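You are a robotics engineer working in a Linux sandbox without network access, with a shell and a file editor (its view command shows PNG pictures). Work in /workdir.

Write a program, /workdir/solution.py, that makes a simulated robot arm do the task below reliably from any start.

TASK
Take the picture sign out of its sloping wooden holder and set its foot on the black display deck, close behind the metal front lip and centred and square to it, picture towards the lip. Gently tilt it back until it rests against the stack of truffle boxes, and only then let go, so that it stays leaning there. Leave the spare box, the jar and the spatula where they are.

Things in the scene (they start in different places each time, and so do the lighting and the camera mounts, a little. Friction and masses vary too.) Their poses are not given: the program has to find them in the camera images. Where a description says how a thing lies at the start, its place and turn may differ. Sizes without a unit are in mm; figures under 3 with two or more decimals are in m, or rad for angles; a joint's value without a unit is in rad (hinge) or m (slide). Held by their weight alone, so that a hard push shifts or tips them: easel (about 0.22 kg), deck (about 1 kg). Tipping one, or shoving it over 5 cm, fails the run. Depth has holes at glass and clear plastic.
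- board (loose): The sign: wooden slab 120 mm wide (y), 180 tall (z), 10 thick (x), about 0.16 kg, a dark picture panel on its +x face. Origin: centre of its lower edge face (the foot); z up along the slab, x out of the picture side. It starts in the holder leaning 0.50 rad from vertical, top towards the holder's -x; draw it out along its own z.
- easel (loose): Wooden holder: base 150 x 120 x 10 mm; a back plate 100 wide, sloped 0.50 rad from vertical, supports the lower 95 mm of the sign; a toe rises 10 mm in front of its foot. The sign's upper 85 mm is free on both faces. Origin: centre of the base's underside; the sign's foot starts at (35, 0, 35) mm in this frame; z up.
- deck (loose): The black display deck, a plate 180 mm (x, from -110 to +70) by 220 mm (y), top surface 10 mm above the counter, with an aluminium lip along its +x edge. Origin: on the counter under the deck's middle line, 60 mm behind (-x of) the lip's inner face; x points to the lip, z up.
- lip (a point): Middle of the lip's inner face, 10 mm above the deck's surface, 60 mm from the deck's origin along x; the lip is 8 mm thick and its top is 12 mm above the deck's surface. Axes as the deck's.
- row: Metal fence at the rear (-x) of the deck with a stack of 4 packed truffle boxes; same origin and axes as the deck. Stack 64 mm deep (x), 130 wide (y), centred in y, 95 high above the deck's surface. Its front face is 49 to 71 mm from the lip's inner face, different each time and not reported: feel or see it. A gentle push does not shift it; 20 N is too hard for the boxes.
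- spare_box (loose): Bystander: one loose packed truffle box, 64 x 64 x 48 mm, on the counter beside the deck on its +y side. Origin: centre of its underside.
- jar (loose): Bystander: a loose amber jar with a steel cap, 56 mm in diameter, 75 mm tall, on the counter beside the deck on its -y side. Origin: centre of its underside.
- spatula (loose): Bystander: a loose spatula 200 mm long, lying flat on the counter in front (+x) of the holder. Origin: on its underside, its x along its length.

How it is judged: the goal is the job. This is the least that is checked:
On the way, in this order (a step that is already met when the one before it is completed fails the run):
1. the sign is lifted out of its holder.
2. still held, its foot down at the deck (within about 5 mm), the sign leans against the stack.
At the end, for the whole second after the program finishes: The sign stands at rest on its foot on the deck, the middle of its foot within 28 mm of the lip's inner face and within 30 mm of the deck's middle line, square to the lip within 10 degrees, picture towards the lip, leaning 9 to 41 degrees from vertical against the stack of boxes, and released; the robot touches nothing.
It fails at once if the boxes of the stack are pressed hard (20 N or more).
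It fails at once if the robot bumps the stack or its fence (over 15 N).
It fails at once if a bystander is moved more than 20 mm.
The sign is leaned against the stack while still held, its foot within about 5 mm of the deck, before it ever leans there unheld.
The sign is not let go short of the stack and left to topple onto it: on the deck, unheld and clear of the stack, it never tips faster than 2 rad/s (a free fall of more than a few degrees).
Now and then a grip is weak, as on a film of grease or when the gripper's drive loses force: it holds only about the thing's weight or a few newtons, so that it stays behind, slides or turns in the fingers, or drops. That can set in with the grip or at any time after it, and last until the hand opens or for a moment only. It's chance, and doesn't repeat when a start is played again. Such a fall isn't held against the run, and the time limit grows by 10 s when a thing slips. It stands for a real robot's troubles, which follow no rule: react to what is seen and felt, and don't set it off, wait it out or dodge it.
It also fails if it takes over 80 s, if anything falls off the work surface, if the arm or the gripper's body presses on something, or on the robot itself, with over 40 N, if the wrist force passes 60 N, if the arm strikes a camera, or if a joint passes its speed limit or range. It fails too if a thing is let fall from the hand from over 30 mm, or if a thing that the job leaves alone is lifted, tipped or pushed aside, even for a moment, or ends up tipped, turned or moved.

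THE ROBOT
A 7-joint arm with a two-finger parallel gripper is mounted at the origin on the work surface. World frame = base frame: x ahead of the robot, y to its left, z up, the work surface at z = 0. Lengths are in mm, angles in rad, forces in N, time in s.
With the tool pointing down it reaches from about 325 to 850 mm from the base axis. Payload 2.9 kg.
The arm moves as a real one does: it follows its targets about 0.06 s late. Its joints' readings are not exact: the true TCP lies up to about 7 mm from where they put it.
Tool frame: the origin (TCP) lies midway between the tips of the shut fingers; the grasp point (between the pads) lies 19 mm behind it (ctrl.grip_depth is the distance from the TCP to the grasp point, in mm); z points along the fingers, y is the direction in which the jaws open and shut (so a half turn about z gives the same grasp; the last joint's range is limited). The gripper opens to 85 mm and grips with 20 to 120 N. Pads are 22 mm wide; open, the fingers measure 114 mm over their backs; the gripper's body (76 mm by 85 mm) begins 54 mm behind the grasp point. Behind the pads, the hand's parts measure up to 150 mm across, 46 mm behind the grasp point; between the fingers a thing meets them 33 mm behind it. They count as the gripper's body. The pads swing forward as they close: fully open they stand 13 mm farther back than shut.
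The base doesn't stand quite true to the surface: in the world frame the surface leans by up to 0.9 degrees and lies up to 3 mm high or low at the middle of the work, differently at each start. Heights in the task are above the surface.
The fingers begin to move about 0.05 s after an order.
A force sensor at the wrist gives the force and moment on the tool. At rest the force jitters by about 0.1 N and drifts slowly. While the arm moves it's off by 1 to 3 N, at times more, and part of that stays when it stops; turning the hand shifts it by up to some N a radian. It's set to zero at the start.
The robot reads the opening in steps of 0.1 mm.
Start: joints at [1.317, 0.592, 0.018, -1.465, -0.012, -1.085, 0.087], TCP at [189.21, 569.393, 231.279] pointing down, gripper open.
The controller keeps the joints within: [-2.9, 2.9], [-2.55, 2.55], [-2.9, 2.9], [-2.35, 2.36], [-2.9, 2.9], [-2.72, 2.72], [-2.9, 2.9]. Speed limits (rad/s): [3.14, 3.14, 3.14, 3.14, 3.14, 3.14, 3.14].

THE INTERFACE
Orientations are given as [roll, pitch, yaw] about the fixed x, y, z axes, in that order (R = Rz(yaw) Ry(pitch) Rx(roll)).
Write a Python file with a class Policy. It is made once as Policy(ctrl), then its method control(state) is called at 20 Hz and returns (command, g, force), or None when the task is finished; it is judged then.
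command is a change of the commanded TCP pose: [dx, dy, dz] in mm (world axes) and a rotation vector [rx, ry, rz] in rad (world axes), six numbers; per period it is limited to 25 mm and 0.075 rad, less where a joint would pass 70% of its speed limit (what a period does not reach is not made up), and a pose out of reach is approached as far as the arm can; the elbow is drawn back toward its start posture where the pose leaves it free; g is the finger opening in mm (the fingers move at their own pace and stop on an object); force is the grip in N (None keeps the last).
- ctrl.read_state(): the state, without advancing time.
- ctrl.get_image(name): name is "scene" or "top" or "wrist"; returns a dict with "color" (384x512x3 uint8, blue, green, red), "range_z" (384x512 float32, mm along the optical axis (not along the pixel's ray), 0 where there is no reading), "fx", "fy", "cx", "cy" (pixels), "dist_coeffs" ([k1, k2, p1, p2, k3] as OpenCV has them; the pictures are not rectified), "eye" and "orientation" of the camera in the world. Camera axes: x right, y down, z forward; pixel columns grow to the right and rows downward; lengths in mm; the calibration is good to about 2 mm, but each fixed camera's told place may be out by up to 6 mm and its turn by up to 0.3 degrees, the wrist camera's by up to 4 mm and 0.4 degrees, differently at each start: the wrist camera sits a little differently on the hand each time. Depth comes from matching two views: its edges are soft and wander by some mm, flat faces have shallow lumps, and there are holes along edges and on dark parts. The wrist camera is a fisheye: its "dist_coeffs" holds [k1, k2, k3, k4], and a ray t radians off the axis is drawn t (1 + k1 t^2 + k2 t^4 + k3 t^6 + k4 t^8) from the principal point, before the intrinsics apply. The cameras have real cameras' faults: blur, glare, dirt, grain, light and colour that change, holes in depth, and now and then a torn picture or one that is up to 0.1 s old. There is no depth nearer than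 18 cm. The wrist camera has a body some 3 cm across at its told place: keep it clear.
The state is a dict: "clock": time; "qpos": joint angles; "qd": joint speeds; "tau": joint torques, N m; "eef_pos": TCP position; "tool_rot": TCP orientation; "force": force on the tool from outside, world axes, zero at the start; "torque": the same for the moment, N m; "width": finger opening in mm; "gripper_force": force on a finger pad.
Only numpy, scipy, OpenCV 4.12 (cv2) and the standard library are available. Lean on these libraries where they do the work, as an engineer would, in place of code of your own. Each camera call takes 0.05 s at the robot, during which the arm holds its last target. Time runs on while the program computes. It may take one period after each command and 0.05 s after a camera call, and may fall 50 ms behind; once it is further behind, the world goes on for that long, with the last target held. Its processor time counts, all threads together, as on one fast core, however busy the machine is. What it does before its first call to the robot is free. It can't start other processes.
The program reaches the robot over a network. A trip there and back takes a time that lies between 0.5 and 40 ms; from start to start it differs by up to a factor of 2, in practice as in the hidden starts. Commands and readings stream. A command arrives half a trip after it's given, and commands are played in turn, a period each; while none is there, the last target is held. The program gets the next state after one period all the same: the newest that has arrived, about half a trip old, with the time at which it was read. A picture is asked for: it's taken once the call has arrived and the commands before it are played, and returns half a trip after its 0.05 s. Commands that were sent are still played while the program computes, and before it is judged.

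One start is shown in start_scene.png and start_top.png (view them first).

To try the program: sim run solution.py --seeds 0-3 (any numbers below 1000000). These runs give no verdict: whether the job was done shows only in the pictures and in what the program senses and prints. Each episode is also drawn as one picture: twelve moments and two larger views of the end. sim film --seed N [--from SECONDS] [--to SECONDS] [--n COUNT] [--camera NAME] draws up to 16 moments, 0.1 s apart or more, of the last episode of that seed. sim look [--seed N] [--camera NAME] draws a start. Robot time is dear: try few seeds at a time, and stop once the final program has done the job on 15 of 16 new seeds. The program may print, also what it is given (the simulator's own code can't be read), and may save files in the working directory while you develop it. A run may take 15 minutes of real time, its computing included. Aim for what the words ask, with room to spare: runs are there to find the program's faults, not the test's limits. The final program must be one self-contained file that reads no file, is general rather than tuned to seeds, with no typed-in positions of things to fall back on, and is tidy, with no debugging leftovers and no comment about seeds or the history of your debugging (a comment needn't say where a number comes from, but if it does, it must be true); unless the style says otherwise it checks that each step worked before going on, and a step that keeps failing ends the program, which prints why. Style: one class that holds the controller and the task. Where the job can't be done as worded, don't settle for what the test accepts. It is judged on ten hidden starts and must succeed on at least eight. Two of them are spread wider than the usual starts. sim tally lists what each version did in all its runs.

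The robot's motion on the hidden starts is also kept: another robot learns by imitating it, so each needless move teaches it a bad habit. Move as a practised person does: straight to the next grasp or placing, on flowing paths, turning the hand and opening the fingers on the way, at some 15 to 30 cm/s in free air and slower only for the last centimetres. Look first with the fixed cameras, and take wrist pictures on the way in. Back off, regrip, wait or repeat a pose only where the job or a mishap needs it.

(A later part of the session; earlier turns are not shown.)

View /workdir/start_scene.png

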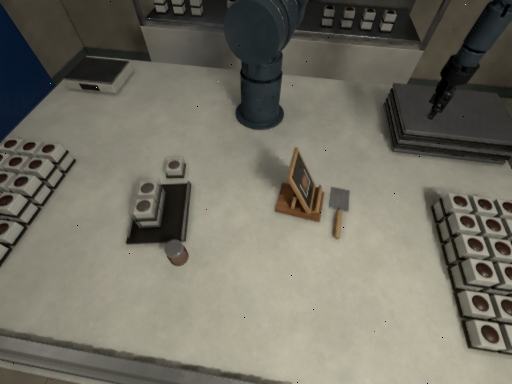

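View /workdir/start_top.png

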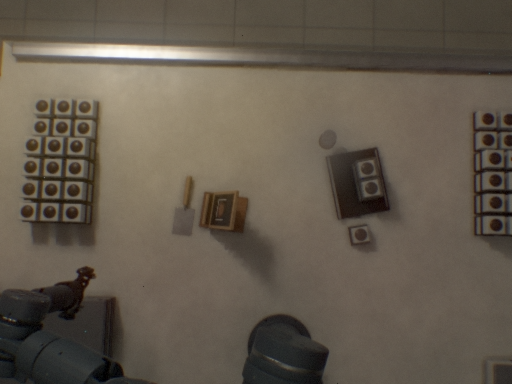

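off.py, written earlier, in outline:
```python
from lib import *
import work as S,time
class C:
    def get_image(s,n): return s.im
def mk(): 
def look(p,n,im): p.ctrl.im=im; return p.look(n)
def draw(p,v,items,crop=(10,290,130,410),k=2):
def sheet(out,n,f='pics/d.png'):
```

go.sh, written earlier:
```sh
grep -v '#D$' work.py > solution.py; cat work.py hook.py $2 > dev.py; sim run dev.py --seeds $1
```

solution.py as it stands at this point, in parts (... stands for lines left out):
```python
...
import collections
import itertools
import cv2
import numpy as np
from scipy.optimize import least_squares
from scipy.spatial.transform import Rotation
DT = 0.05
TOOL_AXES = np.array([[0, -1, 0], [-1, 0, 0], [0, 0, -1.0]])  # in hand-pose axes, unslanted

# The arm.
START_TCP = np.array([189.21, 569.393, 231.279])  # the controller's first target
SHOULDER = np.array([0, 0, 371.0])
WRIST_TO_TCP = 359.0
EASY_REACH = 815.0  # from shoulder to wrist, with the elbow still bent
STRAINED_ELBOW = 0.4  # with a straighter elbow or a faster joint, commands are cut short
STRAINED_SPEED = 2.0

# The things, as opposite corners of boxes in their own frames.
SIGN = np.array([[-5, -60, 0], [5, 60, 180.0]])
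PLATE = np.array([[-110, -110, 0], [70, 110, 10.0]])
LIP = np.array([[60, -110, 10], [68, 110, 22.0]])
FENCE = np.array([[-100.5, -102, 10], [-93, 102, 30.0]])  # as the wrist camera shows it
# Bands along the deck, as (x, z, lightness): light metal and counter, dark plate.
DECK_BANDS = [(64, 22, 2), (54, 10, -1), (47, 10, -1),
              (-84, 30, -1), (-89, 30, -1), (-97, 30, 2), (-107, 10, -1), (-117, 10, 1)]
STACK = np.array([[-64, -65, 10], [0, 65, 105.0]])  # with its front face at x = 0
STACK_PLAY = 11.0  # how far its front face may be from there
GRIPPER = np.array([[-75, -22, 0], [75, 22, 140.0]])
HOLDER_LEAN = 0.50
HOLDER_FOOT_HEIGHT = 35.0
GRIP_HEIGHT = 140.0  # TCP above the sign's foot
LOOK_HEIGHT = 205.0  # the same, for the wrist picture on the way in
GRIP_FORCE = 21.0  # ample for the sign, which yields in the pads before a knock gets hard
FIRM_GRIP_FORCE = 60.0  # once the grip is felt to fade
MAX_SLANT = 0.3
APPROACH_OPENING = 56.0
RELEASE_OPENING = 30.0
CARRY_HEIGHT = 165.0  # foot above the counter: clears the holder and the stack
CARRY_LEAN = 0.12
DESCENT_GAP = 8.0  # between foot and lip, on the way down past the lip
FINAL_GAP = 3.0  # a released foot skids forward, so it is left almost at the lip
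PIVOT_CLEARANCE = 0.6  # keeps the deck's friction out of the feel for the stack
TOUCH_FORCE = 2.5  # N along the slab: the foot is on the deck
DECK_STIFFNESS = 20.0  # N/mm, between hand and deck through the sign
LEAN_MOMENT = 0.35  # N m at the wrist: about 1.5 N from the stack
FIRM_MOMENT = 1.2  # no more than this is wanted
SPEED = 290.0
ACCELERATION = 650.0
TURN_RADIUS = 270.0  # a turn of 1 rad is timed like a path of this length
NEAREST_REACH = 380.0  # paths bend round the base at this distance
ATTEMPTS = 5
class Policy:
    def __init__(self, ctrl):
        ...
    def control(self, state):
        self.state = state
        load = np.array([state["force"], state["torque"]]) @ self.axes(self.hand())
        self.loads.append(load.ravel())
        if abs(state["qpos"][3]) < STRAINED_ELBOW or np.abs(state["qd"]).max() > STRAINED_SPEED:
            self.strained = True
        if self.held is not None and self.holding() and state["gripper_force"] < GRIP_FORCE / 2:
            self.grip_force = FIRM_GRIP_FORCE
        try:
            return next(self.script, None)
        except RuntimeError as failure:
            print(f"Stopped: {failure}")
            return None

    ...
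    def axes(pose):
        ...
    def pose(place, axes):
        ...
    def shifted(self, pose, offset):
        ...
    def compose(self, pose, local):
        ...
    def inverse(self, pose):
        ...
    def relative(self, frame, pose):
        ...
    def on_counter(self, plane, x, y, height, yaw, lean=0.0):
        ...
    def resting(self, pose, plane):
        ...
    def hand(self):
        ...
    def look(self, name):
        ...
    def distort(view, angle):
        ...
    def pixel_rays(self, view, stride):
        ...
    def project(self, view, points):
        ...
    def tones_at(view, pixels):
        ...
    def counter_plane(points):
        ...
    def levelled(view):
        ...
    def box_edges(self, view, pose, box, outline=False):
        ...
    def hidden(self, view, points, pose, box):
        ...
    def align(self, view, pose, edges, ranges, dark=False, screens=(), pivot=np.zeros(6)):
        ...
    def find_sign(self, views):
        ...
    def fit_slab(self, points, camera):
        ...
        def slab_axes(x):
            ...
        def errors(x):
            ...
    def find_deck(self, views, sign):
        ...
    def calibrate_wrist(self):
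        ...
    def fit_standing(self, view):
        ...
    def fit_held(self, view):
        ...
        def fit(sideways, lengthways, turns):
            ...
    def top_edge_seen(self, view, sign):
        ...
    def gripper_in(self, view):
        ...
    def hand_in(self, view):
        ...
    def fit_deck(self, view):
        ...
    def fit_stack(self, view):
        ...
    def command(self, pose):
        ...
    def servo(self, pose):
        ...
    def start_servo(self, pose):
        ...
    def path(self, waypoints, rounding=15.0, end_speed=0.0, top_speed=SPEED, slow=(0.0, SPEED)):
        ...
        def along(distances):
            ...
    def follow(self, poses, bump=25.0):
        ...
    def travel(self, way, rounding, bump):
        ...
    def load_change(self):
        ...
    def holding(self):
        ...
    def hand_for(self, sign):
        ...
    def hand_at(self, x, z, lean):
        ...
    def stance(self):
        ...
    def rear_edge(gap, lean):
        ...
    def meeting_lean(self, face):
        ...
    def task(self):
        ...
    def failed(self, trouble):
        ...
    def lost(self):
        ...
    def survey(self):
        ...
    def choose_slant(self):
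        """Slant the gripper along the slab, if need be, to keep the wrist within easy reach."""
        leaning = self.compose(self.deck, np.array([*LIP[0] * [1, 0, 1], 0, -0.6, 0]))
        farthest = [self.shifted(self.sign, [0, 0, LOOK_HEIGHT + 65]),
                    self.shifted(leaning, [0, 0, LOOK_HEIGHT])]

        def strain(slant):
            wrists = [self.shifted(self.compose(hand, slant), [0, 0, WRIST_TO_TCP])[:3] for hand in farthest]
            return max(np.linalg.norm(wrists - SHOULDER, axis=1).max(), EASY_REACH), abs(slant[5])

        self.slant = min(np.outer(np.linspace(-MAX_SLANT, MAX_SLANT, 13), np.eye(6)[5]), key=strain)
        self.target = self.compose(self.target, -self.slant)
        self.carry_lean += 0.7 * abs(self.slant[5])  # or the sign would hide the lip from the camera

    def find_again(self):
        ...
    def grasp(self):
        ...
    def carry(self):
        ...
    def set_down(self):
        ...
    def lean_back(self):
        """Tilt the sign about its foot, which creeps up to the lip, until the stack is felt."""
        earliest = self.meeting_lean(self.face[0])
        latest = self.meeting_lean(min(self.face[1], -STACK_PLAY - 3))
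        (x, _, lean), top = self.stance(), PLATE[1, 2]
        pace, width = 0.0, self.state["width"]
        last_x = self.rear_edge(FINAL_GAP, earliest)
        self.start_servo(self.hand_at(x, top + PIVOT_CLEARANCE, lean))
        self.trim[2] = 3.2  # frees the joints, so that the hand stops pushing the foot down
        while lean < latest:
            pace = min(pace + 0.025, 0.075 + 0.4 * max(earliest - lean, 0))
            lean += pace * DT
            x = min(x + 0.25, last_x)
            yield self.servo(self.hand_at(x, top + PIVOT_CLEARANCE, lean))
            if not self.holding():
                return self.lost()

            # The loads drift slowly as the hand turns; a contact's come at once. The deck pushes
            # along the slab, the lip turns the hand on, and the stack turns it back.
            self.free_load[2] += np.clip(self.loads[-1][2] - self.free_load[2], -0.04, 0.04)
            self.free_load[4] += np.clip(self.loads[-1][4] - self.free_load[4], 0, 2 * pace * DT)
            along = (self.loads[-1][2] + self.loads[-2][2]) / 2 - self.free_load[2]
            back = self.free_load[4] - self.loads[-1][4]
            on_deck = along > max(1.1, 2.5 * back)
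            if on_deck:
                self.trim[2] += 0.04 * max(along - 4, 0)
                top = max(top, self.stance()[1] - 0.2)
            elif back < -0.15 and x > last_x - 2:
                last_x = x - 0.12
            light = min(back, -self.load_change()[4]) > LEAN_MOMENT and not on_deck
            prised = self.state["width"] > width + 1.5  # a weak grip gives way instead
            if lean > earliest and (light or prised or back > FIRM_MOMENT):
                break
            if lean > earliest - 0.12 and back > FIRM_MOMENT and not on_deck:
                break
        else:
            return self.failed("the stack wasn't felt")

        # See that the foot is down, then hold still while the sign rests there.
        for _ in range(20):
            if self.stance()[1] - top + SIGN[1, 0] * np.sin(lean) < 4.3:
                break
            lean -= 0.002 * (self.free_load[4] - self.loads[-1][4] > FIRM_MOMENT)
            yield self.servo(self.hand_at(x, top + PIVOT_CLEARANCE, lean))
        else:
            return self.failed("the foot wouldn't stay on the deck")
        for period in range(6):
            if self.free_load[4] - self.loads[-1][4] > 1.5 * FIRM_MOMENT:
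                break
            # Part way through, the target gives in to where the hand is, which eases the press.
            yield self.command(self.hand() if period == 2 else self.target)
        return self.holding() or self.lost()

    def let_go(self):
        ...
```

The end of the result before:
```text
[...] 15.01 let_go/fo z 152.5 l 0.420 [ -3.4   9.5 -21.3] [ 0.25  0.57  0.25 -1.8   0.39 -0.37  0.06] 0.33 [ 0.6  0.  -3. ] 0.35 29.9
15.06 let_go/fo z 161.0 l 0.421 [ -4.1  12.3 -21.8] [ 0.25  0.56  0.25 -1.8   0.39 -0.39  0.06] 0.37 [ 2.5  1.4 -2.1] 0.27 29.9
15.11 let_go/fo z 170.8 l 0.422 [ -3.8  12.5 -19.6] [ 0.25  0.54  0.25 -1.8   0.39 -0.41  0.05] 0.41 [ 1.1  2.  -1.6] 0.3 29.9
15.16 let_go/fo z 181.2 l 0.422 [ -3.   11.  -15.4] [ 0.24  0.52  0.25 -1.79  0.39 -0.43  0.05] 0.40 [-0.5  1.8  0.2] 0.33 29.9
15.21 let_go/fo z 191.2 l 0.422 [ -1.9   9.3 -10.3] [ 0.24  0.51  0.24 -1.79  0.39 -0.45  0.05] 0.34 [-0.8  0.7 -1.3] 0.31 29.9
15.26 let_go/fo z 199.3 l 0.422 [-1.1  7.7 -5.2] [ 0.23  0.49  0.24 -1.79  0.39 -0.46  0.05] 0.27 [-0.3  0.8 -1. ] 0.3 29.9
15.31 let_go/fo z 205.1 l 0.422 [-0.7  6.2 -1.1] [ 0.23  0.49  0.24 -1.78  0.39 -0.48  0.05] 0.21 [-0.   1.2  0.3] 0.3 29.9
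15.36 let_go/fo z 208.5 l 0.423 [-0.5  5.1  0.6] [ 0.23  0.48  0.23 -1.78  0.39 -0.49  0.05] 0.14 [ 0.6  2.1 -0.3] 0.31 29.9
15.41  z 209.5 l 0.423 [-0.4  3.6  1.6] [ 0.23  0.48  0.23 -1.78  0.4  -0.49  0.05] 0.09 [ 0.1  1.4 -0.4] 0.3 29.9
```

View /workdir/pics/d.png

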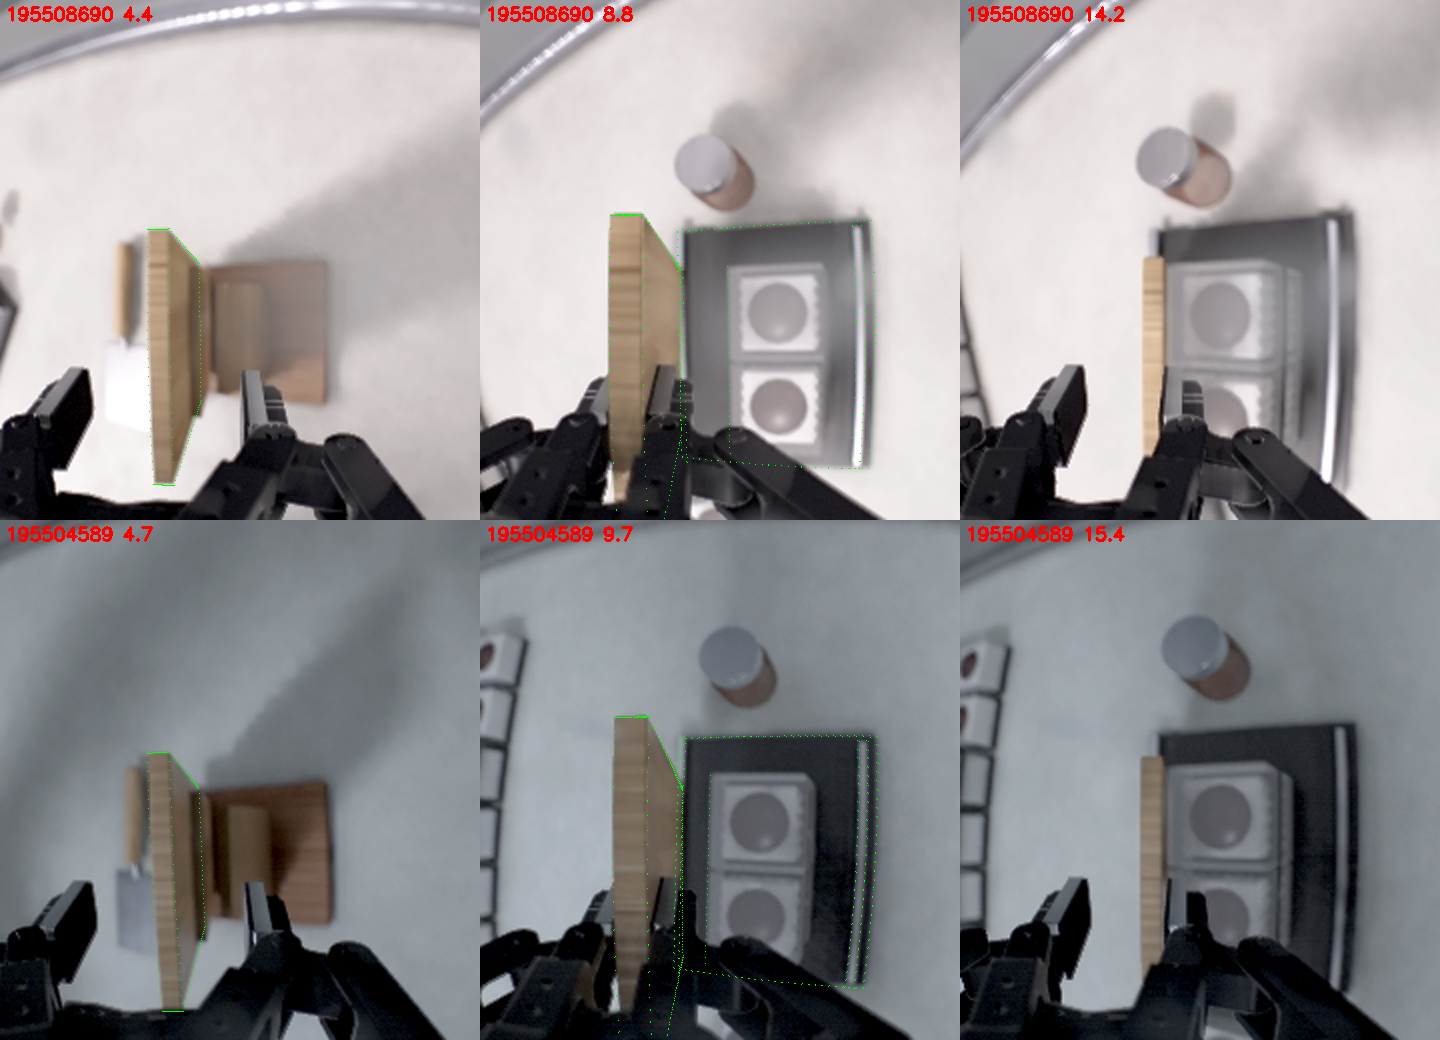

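```bash
cd /workdir && cat > k3.py <<'E'
from off import *
p=mk()
D=[]
for f in glob.glob('data/r_1*.pkl'):
    log,_,_=pickle.load(open(f,'rb'))
    w=[(np.linalg.norm(l[0]['eef_pos']-359*Rot.from_euler('xyz',l[0]['tool_rot']).as_matrix()[:,2]-[0,0,371]),l[0]['qpos'][3]) for l in log[::4]]
    D.append((*min(w),max(abs(l[0]['qpos'][6]) for l in log),min(abs(l[0]['qpos'][5]) for l in log)))
print(np.array(sorted(D))[:10].round(2), np.array(D)[:,2].max())
def reach(h): return np.linalg.norm(h[:3]+359*p.axes(h)[:,2]-[0,0,371])
for s,k in pickle.load(open('data/layouts.pk','rb')):
    p.deck=k;p.held=np.array([0,0,-140,0,0,0.])
    r=[reach(p.shifted(s,[0,0,z])) for z in (140,285)]+[reach(p.hand_at(45,10,.6)),reach(p.shifted(p.hand_at(45,10,.6),[0,0,75]))]
    if min(r)<450: print(s[[0,1,3]].round(2),k[[0,1,3]].round(2),np.round(r))
E
python3 k3.py
```

```text
[[375.11  -2.14   1.17   0.33]
 [377.11  -2.19   1.16   0.23]
 [388.71  -2.3    1.08   0.  ]
 [422.33  -2.04   0.83   0.51]
 [422.79  -2.05   0.83   0.49]
 [423.43  -1.94   0.71   0.55]
 [423.43  -1.94   0.72   0.55]
 [428.    -1.94   0.67   0.62]
 [430.69  -2.01   0.83   0.57]
 [437.59  -1.92   0.58   0.6 ]] 1.1980075619017452
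[ 483.32 -158.89    1.35] [395.17 170.     1.56] [599. 670. 408. 431.]
[441.12 -68.     1.16] [390.76 319.55   1.78] [459. 523. 449. 462.]
[482.93 298.23   1.25] [ 416.05 -275.39    1.77] [426. 448. 688. 731.]
[ 539.87 -139.07    1.83] [458.22 194.74   1.41] [715. 794. 427. 438.]
[ 591.71 -102.      1.2 ] [358.23 289.74   1.41] [602. 651. 328. 332.]
[ 648.62 -200.37    1.79] [532.97 253.34   1.16] [834. 908. 449. 443.]
```

```bash
cd /workdir && python3 - <<'E'
s=open('work.py').read()
def rep(a,b,n=1):
    global s
    assert s.count(a)==n,a
    s=s.replace(a,b)
rep('''EASY_REACH = 815.0  # from shoulder to wrist, with the elbow still bent
STRAINED_ELBOW = 0.4  # with a straighter elbow or a faster joint, commands are cut short
STRAINED_SPEED = 2.0
''','''EASY_REACH = (415.0, 820.0)  # from shoulder to wrist, with the elbow well off its ends
EASY_ELBOW = (0.4, 2.33)  # beyond this bend or this joint speed, commands may be cut short
EASY_JOINT_SPEED = 2.0
''')
rep('''        if abs(state["qpos"][3]) < STRAINED_ELBOW or np.abs(state["qd"]).max() > STRAINED_SPEED:
''','''        elbow, fastest = abs(state["qpos"][3]), np.abs(state["qd"]).max()
        if not EASY_ELBOW[0] < elbow < EASY_ELBOW[1] or fastest > EASY_JOINT_SPEED:
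''')
a=s.index("        leaning = self.compose(self.deck");b=s.index("        self.target = self.compose(self.target, -self.slant)")
s=s[:a]+'''        leaning = self.compose(self.deck, np.array([LIP[0, 0] - 8, 0, PLATE[1, 2], 0, -0.6, 0]))
        hands = [self.shifted(sign, [0, 0, height])
                 for sign, highest in ((self.sign, LOOK_HEIGHT + 65), (leaning, LOOK_HEIGHT))
                 for height in (GRIP_HEIGHT, highest)]

        def strain(slant):
            wrists = [self.shifted(self.compose(hand, slant), [0, 0, WRIST_TO_TCP]) for hand in hands]
            reach = np.linalg.norm(np.array(wrists)[:, :3] - SHOULDER, axis=1)
            return max(EASY_REACH[0] - reach.min(), reach.max() - EASY_REACH[1], 0), abs(slant[5])

        self.slant = min(np.outer(np.linspace(-MAX_SLANT, MAX_SLANT, 13), np.eye(6)[5]), key=strain)
'''+s[b:]
rep('''        self.carry_lean += 0.7 * abs(self.slant[5])  # or the sign would hide the lip from the camera
''','''        # A slant that brings the camera over the sign calls for more lean, to see the lip past it.
        self.carry_lean += 0.7 * max(-self.slant[5], 0)
''')
rep('''            # Part way through, the target gives in to where the hand is, which eases the press.
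            yield self.command(self.hand() if period == 2 else self.target)
''','''            # Part way through, the target gives in a little to the hand, which eases the press.
            yield self.command(self.target + (self.hand() - self.target) * 0.5 * (period == 2))
''')
open('work.py','w').write(s)
E
cat work.py > sur.py; cat >> sur.py <<'E'
_P=Policy
class Policy(_P):
    def task(s):
        s.target=s.hand(); s.survey(); s.choose_slant(); print('L',s.sign[[0,1,3]].round(1),s.deck[[0,1,3]].round(1)); return; yield
E
sim run sur.py --seeds 218-239 | grep -E "^seed|slant|L " | paste - - - | awk '{$3=$4=$5="";print}'
```

```text
seed 218:    0.05 s of it while the program computed) slant 0.0 0 L [ 462.1 -214.9 1.2] [560.4 270. 1.5]
seed 219:    slant 0.0 0 L [482.9 298.2 1.2] [ 416.1 -275.4 1.8]
seed 220:    slant 0.0 0 L [558. 201.9 1.8] [ 496.6 -295.3 1.7]
seed 221:    slant 0.0 0 L [ 492.8 -196.5 1.3] [574.4 270. 1.6]
seed 222:    slant -0.15 0 L [641.1 207. 1.5] [ 676.9 -180.2 1.7]
seed 223:    slant 0.0 0 L [584.8 336.8 1.6] [ 569.3 -340.5 1.4]
seed 224:    slant 0.0 0 L [442.4 185.8 1.8] [ 456.5 -141.1 1.2]
seed 225:    slant 0.0 0 L [ 573.5 -109.4 1.7] [529.5 269.5 1.3]
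seed 226:    slant 0.0 0 L [ 617. -223.1 1.2] [547.5 219.8 1.7]
seed 227:    slant 0.0 0 L [601.4 199. 1.8] [ 693.4 -160.3 1.4]
seed 228:    0.05 s of it while the program computed) slant 0.0 0 L [ 539.9 -139.1 1.8] [458.2 194.7 1.4]
seed 229:    slant 0.0 0 L [ 460.2 -195.7 1.4] [504. 144.6 1.4]
seed 230:    slant 0.0 0 L [408.3 369.5 1.8] [ 475.6 -280.5 1.8]
seed 231:    slant 0.0 0 L [562.8 269.8 1.2] [ 612.5 -150.2 1.4]
seed 232:    slant 0.0 0 L [478.6 278.6 1.4] [ 440.7 -290.8 1.3]
seed 233:    slant 0.0 0 L [541.1 221.6 1.4] [521. -85. 1.5]
seed 234:    slant 0.0 0 L [ 629.5 -277.8 1.3] [568.3 129.7 1.4]
seed 235:    slant 0.0 0 L [544.2 147.2 1.4] [ 612.2 -221.3 1.2]
seed 236:    slant 0.0 0 L [501.9 206.8 1.5] [ 453.5 -200.1 1.6]
seed 237:    slant 0.0 0 L [ 605.1 -159.2 1.3] [541.9 194.8 1.7]
seed 238:    slant 0.0 0 L [ 628.6 -191.6 1.4] [526.3 135. 1.5]
seed 239:    slant 0.3 0 L [ 591.7 -102. 1.2] [358.2 289.7 1.4]
```

```bash
cd /workdir && bash go.sh 239,222,230,100,200,205 | grep -vE "slab|size|score|drawn"
```

```text
seed 239: ran (16.11 s)
  peaks (forces smoothed over 0.04 s; joint_speed as a share of its limit): {'wrist_N': 5.76, 'joint_speed': 0.25}
  printed:
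    data/r_106876522.pkl
       slant 0.3 0
       behind [-0.39 -0.86 10.8  -0.01 -0.   -0.01]
       sign [ 603.005 -100.679   40.794    1.239   -0.489   -0.026] [10.017 -0.099  0.599  0.038 -0.    -0.01 ] 0.5887096774193549
       grip [   1.549   -1.55  -138.321    0.004    0.001   -0.003] [-1.   1.3  0.4  0.2  0.1 -0. ]
       behind [ 1.21 -2.31 11.91 -0.   -0.   -0.01]
       held change [-0.     5.275 -0.337  0.     0.    -0.026] 0.65625 0.28014883 0.6666666666666666 0.32803205
       bands -1.0 [5.51 4.94]
       deck [359.504 299.242  -0.44    1.446   0.007  -0.021] [ 1.299  9.503  2.527  0.036 -0.007 -0.009] 0.8961038961038961 5.1982427932793405
       touch -0.87 [41.9   9.74  0.16] [ 0.2  0.6  5.1  0.4 -0.  -0. ] [ 7.6 -2.4]
       stack 0.069 0.0 [52.68   0.234 12.73   0.    -0.467  0.001] 0.4766906935211672
       seated 0 5 -0.1 back [0.  0.  0.2 0.6 1.3 1.6 0.9 1.4 1.1 0.8] Fx 6.8
       warmth [0.49 0.65 0.66 0.68 0.65 0.31] 0.0322593
    Done: the sign leans against the stack.
seed 222: ran (13.11 s)
  peaks (forces smoothed over 0.04 s; joint_speed as a share of its limit): {'wrist_N': 8.6, 'joint_speed': 0.22}
  printed:
    data/r_106889909.pkl
       slant -0.15 0
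       behind [-3.92 -3.62 12.87 -0.01  0.   -0.01]
       sign [638.227 212.173  35.285   1.534  -0.488   0.001] [-2.767  4.601  2.578 -0.     0.007 -0.008] 0.8924731182795699
       grip [  -0.069   -1.018 -137.629    0.003    0.002   -0.003] [ 5.6  0.2  5.3  0.  -1.6  0.2]
       behind [ 2.42  0.34  6.77  0.   -0.    0.  ]
       held change [ 0.     1.167 -1.5    0.     0.     0.008] 1.0 0.45255128 1.0 0.4515239
       bands 1.0 [4.74 3.15]
       deck [ 676.767 -177.131    3.014    1.758    0.013    0.002] [ 0.2    3.166  3.818  0.014  0.01  -0.006] 0.9560439560439561 -1.885350312631469
       touch -0.11 [44.62  9.87  0.19] [ 1.3 -0.7  2.6 -0.  -0.3  0. ] [ 3.9 -6.1]
       stack 0.05 0.0 [53.017 -0.108 13.37   0.001 -0.483 -0.   ] 0.8461172477596914
       seated 0 5 0.8 back [ 0.  -0.   0.2  0.4  0.7  1.2  0.7  0.3  0.4  0.4] Fx 4.8
       warmth [0.63 0.6  0.6  0.58 0.35 0.06] 0.0063425126
    Done: the sign leans against the stack.
seed 230: ran (13.36 s)
  peaks (forces smoothed over 0.04 s; joint_speed as a share of its limit): {'wrist_N': 12.56, 'joint_speed': 0.25}
  printed:
    data/r_106895110.pkl
       slant 0.0 0
       behind [-3.09 -3.74 12.7  -0.01  0.   -0.01]
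       sign [404.946 371.053  32.307   1.813  -0.494  -0.021] [-4.957  2.452 -4.693  0.057  0.008 -0.002] 0.6057692307692307
       grip [  -1.356   -0.238 -139.174    0.006    0.004   -0.001] [ 2.5 -0.6  6.   0.2 -0.9 -0.1]
       behind [ 0.48 -0.46  6.94  0.    0.    0.  ]
       held change [ 0.     0.749 -0.751  0.     0.     0.   ] 0.7166666666666667 0.31358528 0.7333333333333333 0.31326813
       bands 0.0 [5.28 3.2 ]
       deck [ 475.41  -299.069   -2.076    1.855    0.01    -0.015] [  1.115 -18.238  -1.681  -0.005   0.01    0.001] 0.9571428571428572 -1.8061251965275607
       touch 0.17 [42.07  9.75  0.08] [ 0.3 -1.1  5.   0.  -0.3 -0. ] [17.6  7.6]
       stack 0.076 0.0 [52.62   0.16  12.576  0.    -0.38   0.   ] 0.7221495869530479
       seated 0 5 0.3 back [0.  0.  0.2 0.4 0.8 1.1 0.8 1.  1.1 1.1] Fx 4.4
       warmth [0.87 0.89 0.88 0.79 0.36 0.25] 0.24190214
    Done: the sign leans against the stack.
seed 100: ran (15.96 s)
  peaks (forces smoothed over 0.04 s; joint_speed as a share of its limit): {'wrist_N': 4.91, 'joint_speed': 0.43}
  printed:
    data/r_106887036.pkl
       slant -0.2 32.00894665649952
       behind [-1.    3.96  3.28 -0.01 -0.    0.01]
       resync True
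       sign [ 649.569 -197.069   33.09     1.788   -0.492    0.006] [ 0.951  3.297 -1.296 -0.001  0.007 -0.005] 0.6702127659574468
       grip [  -1.802    0.312 -139.166   -0.006   -0.001   -0.003] [-1.6 -0.3 -2.1  0.2  0.2 -0. ]
       behind [ 5.01 -1.2  14.53  0.   -0.01 -0.  ]
       held change [-0.     0.955 -3.752 -0.     0.     0.004] 0.7674418604651163 0.41511074 0.7674418604651163 0.41514367
       bands 1.0 [3.14 2.58]
       deck [536.831 272.043  -0.1     1.181   0.002   0.001] [ 3.858 18.701  0.556  0.02  -0.004 -0.007] 0.9615384615384616 5.477730232347504
       touch -0.17 [40.92  9.66  0.24] [ 0.4  1.8  6.8  0.  -0.1  0. ] [ -2.1 -12.1]
       stack 0.041 0.0 [53.009 -0.139 13.413  0.001 -0.527 -0.001] 0.8995133170588883
       seated 0 5 1.1 back [0.  0.1 0.3 0.5 1.2 1.1 0.6 0.8 0.8 1. ] Fx 4.3
       warmth [0.58 0.62 0.63 0.57 0.27 0.07] 0.051287107
    Done: the sign leans against the stack.
seed 200: ran (15.61 s)
  peaks (forces smoothed over 0.04 s; joint_speed as a share of its limit): {'wrist_N': 4.17, 'joint_speed': 0.33}
  printed:
    data/r_108455578.pkl
       slant -0.1 0
       behind [-3.46  4.68  2.67 -0.01 -0.01  0.01]
       sign [ 616.265 -289.673   37.344    1.432   -0.496   -0.025] [ 4.795  5.838 -4.365  0.015  0.002 -0.008] 0.5894736842105263
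       grip [   1.224   -1.007 -140.184    0.003   -0.001    0.   ] [-1.2  0.3 -1.   0.   0.4 -0. ]
       behind [ 1.46 -2.96 13.48 -0.   -0.   -0.01]
       held change [-0.     5.705 -1.776 -0.     0.     0.034] 0.7857142857142857 0.3733155 0.7857142857142857 0.37368584
       bands 0.0 [2.86 2.19]
       deck [620.133 228.97    2.02    1.287  -0.006  -0.023] [ 5.027 14.633 -2.616 -0.025 -0.007 -0.008] 0.9354838709677419 3.1409209578764625
       touch 2.52 [43.01  9.71  0.21] [ 0.2  1.   5.8 -0.  -0.2  0. ] [ 1.8 -8.2]
       stack 0.05 0.0 [52.915 -0.017 13.691 -0.    -0.502  0.   ] 0.8992314787572919
       seated 0 5 1.3 back [0.  0.  0.3 0.4 1.1 0.9 0.1 0.  0.1 0.5] Fx 4.6
       warmth [0.41 0.49 0.5  0.5  0.41 0.13] 0.054114092
    Done: the sign leans against the stack.
seed 205: ran (14.96 s)
  peaks (forces smoothed over 0.04 s; joint_speed as a share of its limit): {'wrist_N': 7.6, 'joint_speed': 0.27}
  printed:
    data/r_108559322.pkl
       slant 0.0 0
       behind [-2.21 -0.54 11.4  -0.01  0.   -0.01]
       sign [ 533.523 -116.017   35.145    1.243   -0.497   -0.008] [-2.509  1.408 -4.578  0.051  0.008 -0.005] 0.8235294117647058
       grip [   1.149   -0.414 -138.965    0.002    0.      -0.001] [-1.6 -1.6 -1.4 -0.2  0.4 -0. ]
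       behind [ 1.   -0.19  9.23 -0.   -0.    0.  ]
       held change [ 0.    -2.239 -0.737  0.     0.     0.   ] 0.9482758620689655 0.35101724 0.9310344827586207 0.35121554
       bands 0.0 [4.56 3.64]
       deck [644.863 183.514   3.715   1.29   -0.003  -0.011] [ 4.444  4.263 -2.479 -0.006  0.001 -0.008] 0.9213483146067416 4.373839504644112
       touch -1.47 [41.16  9.87  0.09] [ 0.5 -0.1  2.5  0.2 -0.  -0. ] [14.9  4.9]
       stack 0.057 0.0 [52.868 -0.018 12.75   0.001 -0.387 -0.   ] 0.8647103644678005
       seated 0 5 1.1 back [0.  0.2 0.3 0.5 1.1 1.3 0.4 0.9 0.7 0.4] Fx 4.2
       warmth [0.65 0.7  0.71 0.7  0.53 0.22] 0.14296529
    Done: the sign leans against the stack.
6 run
```

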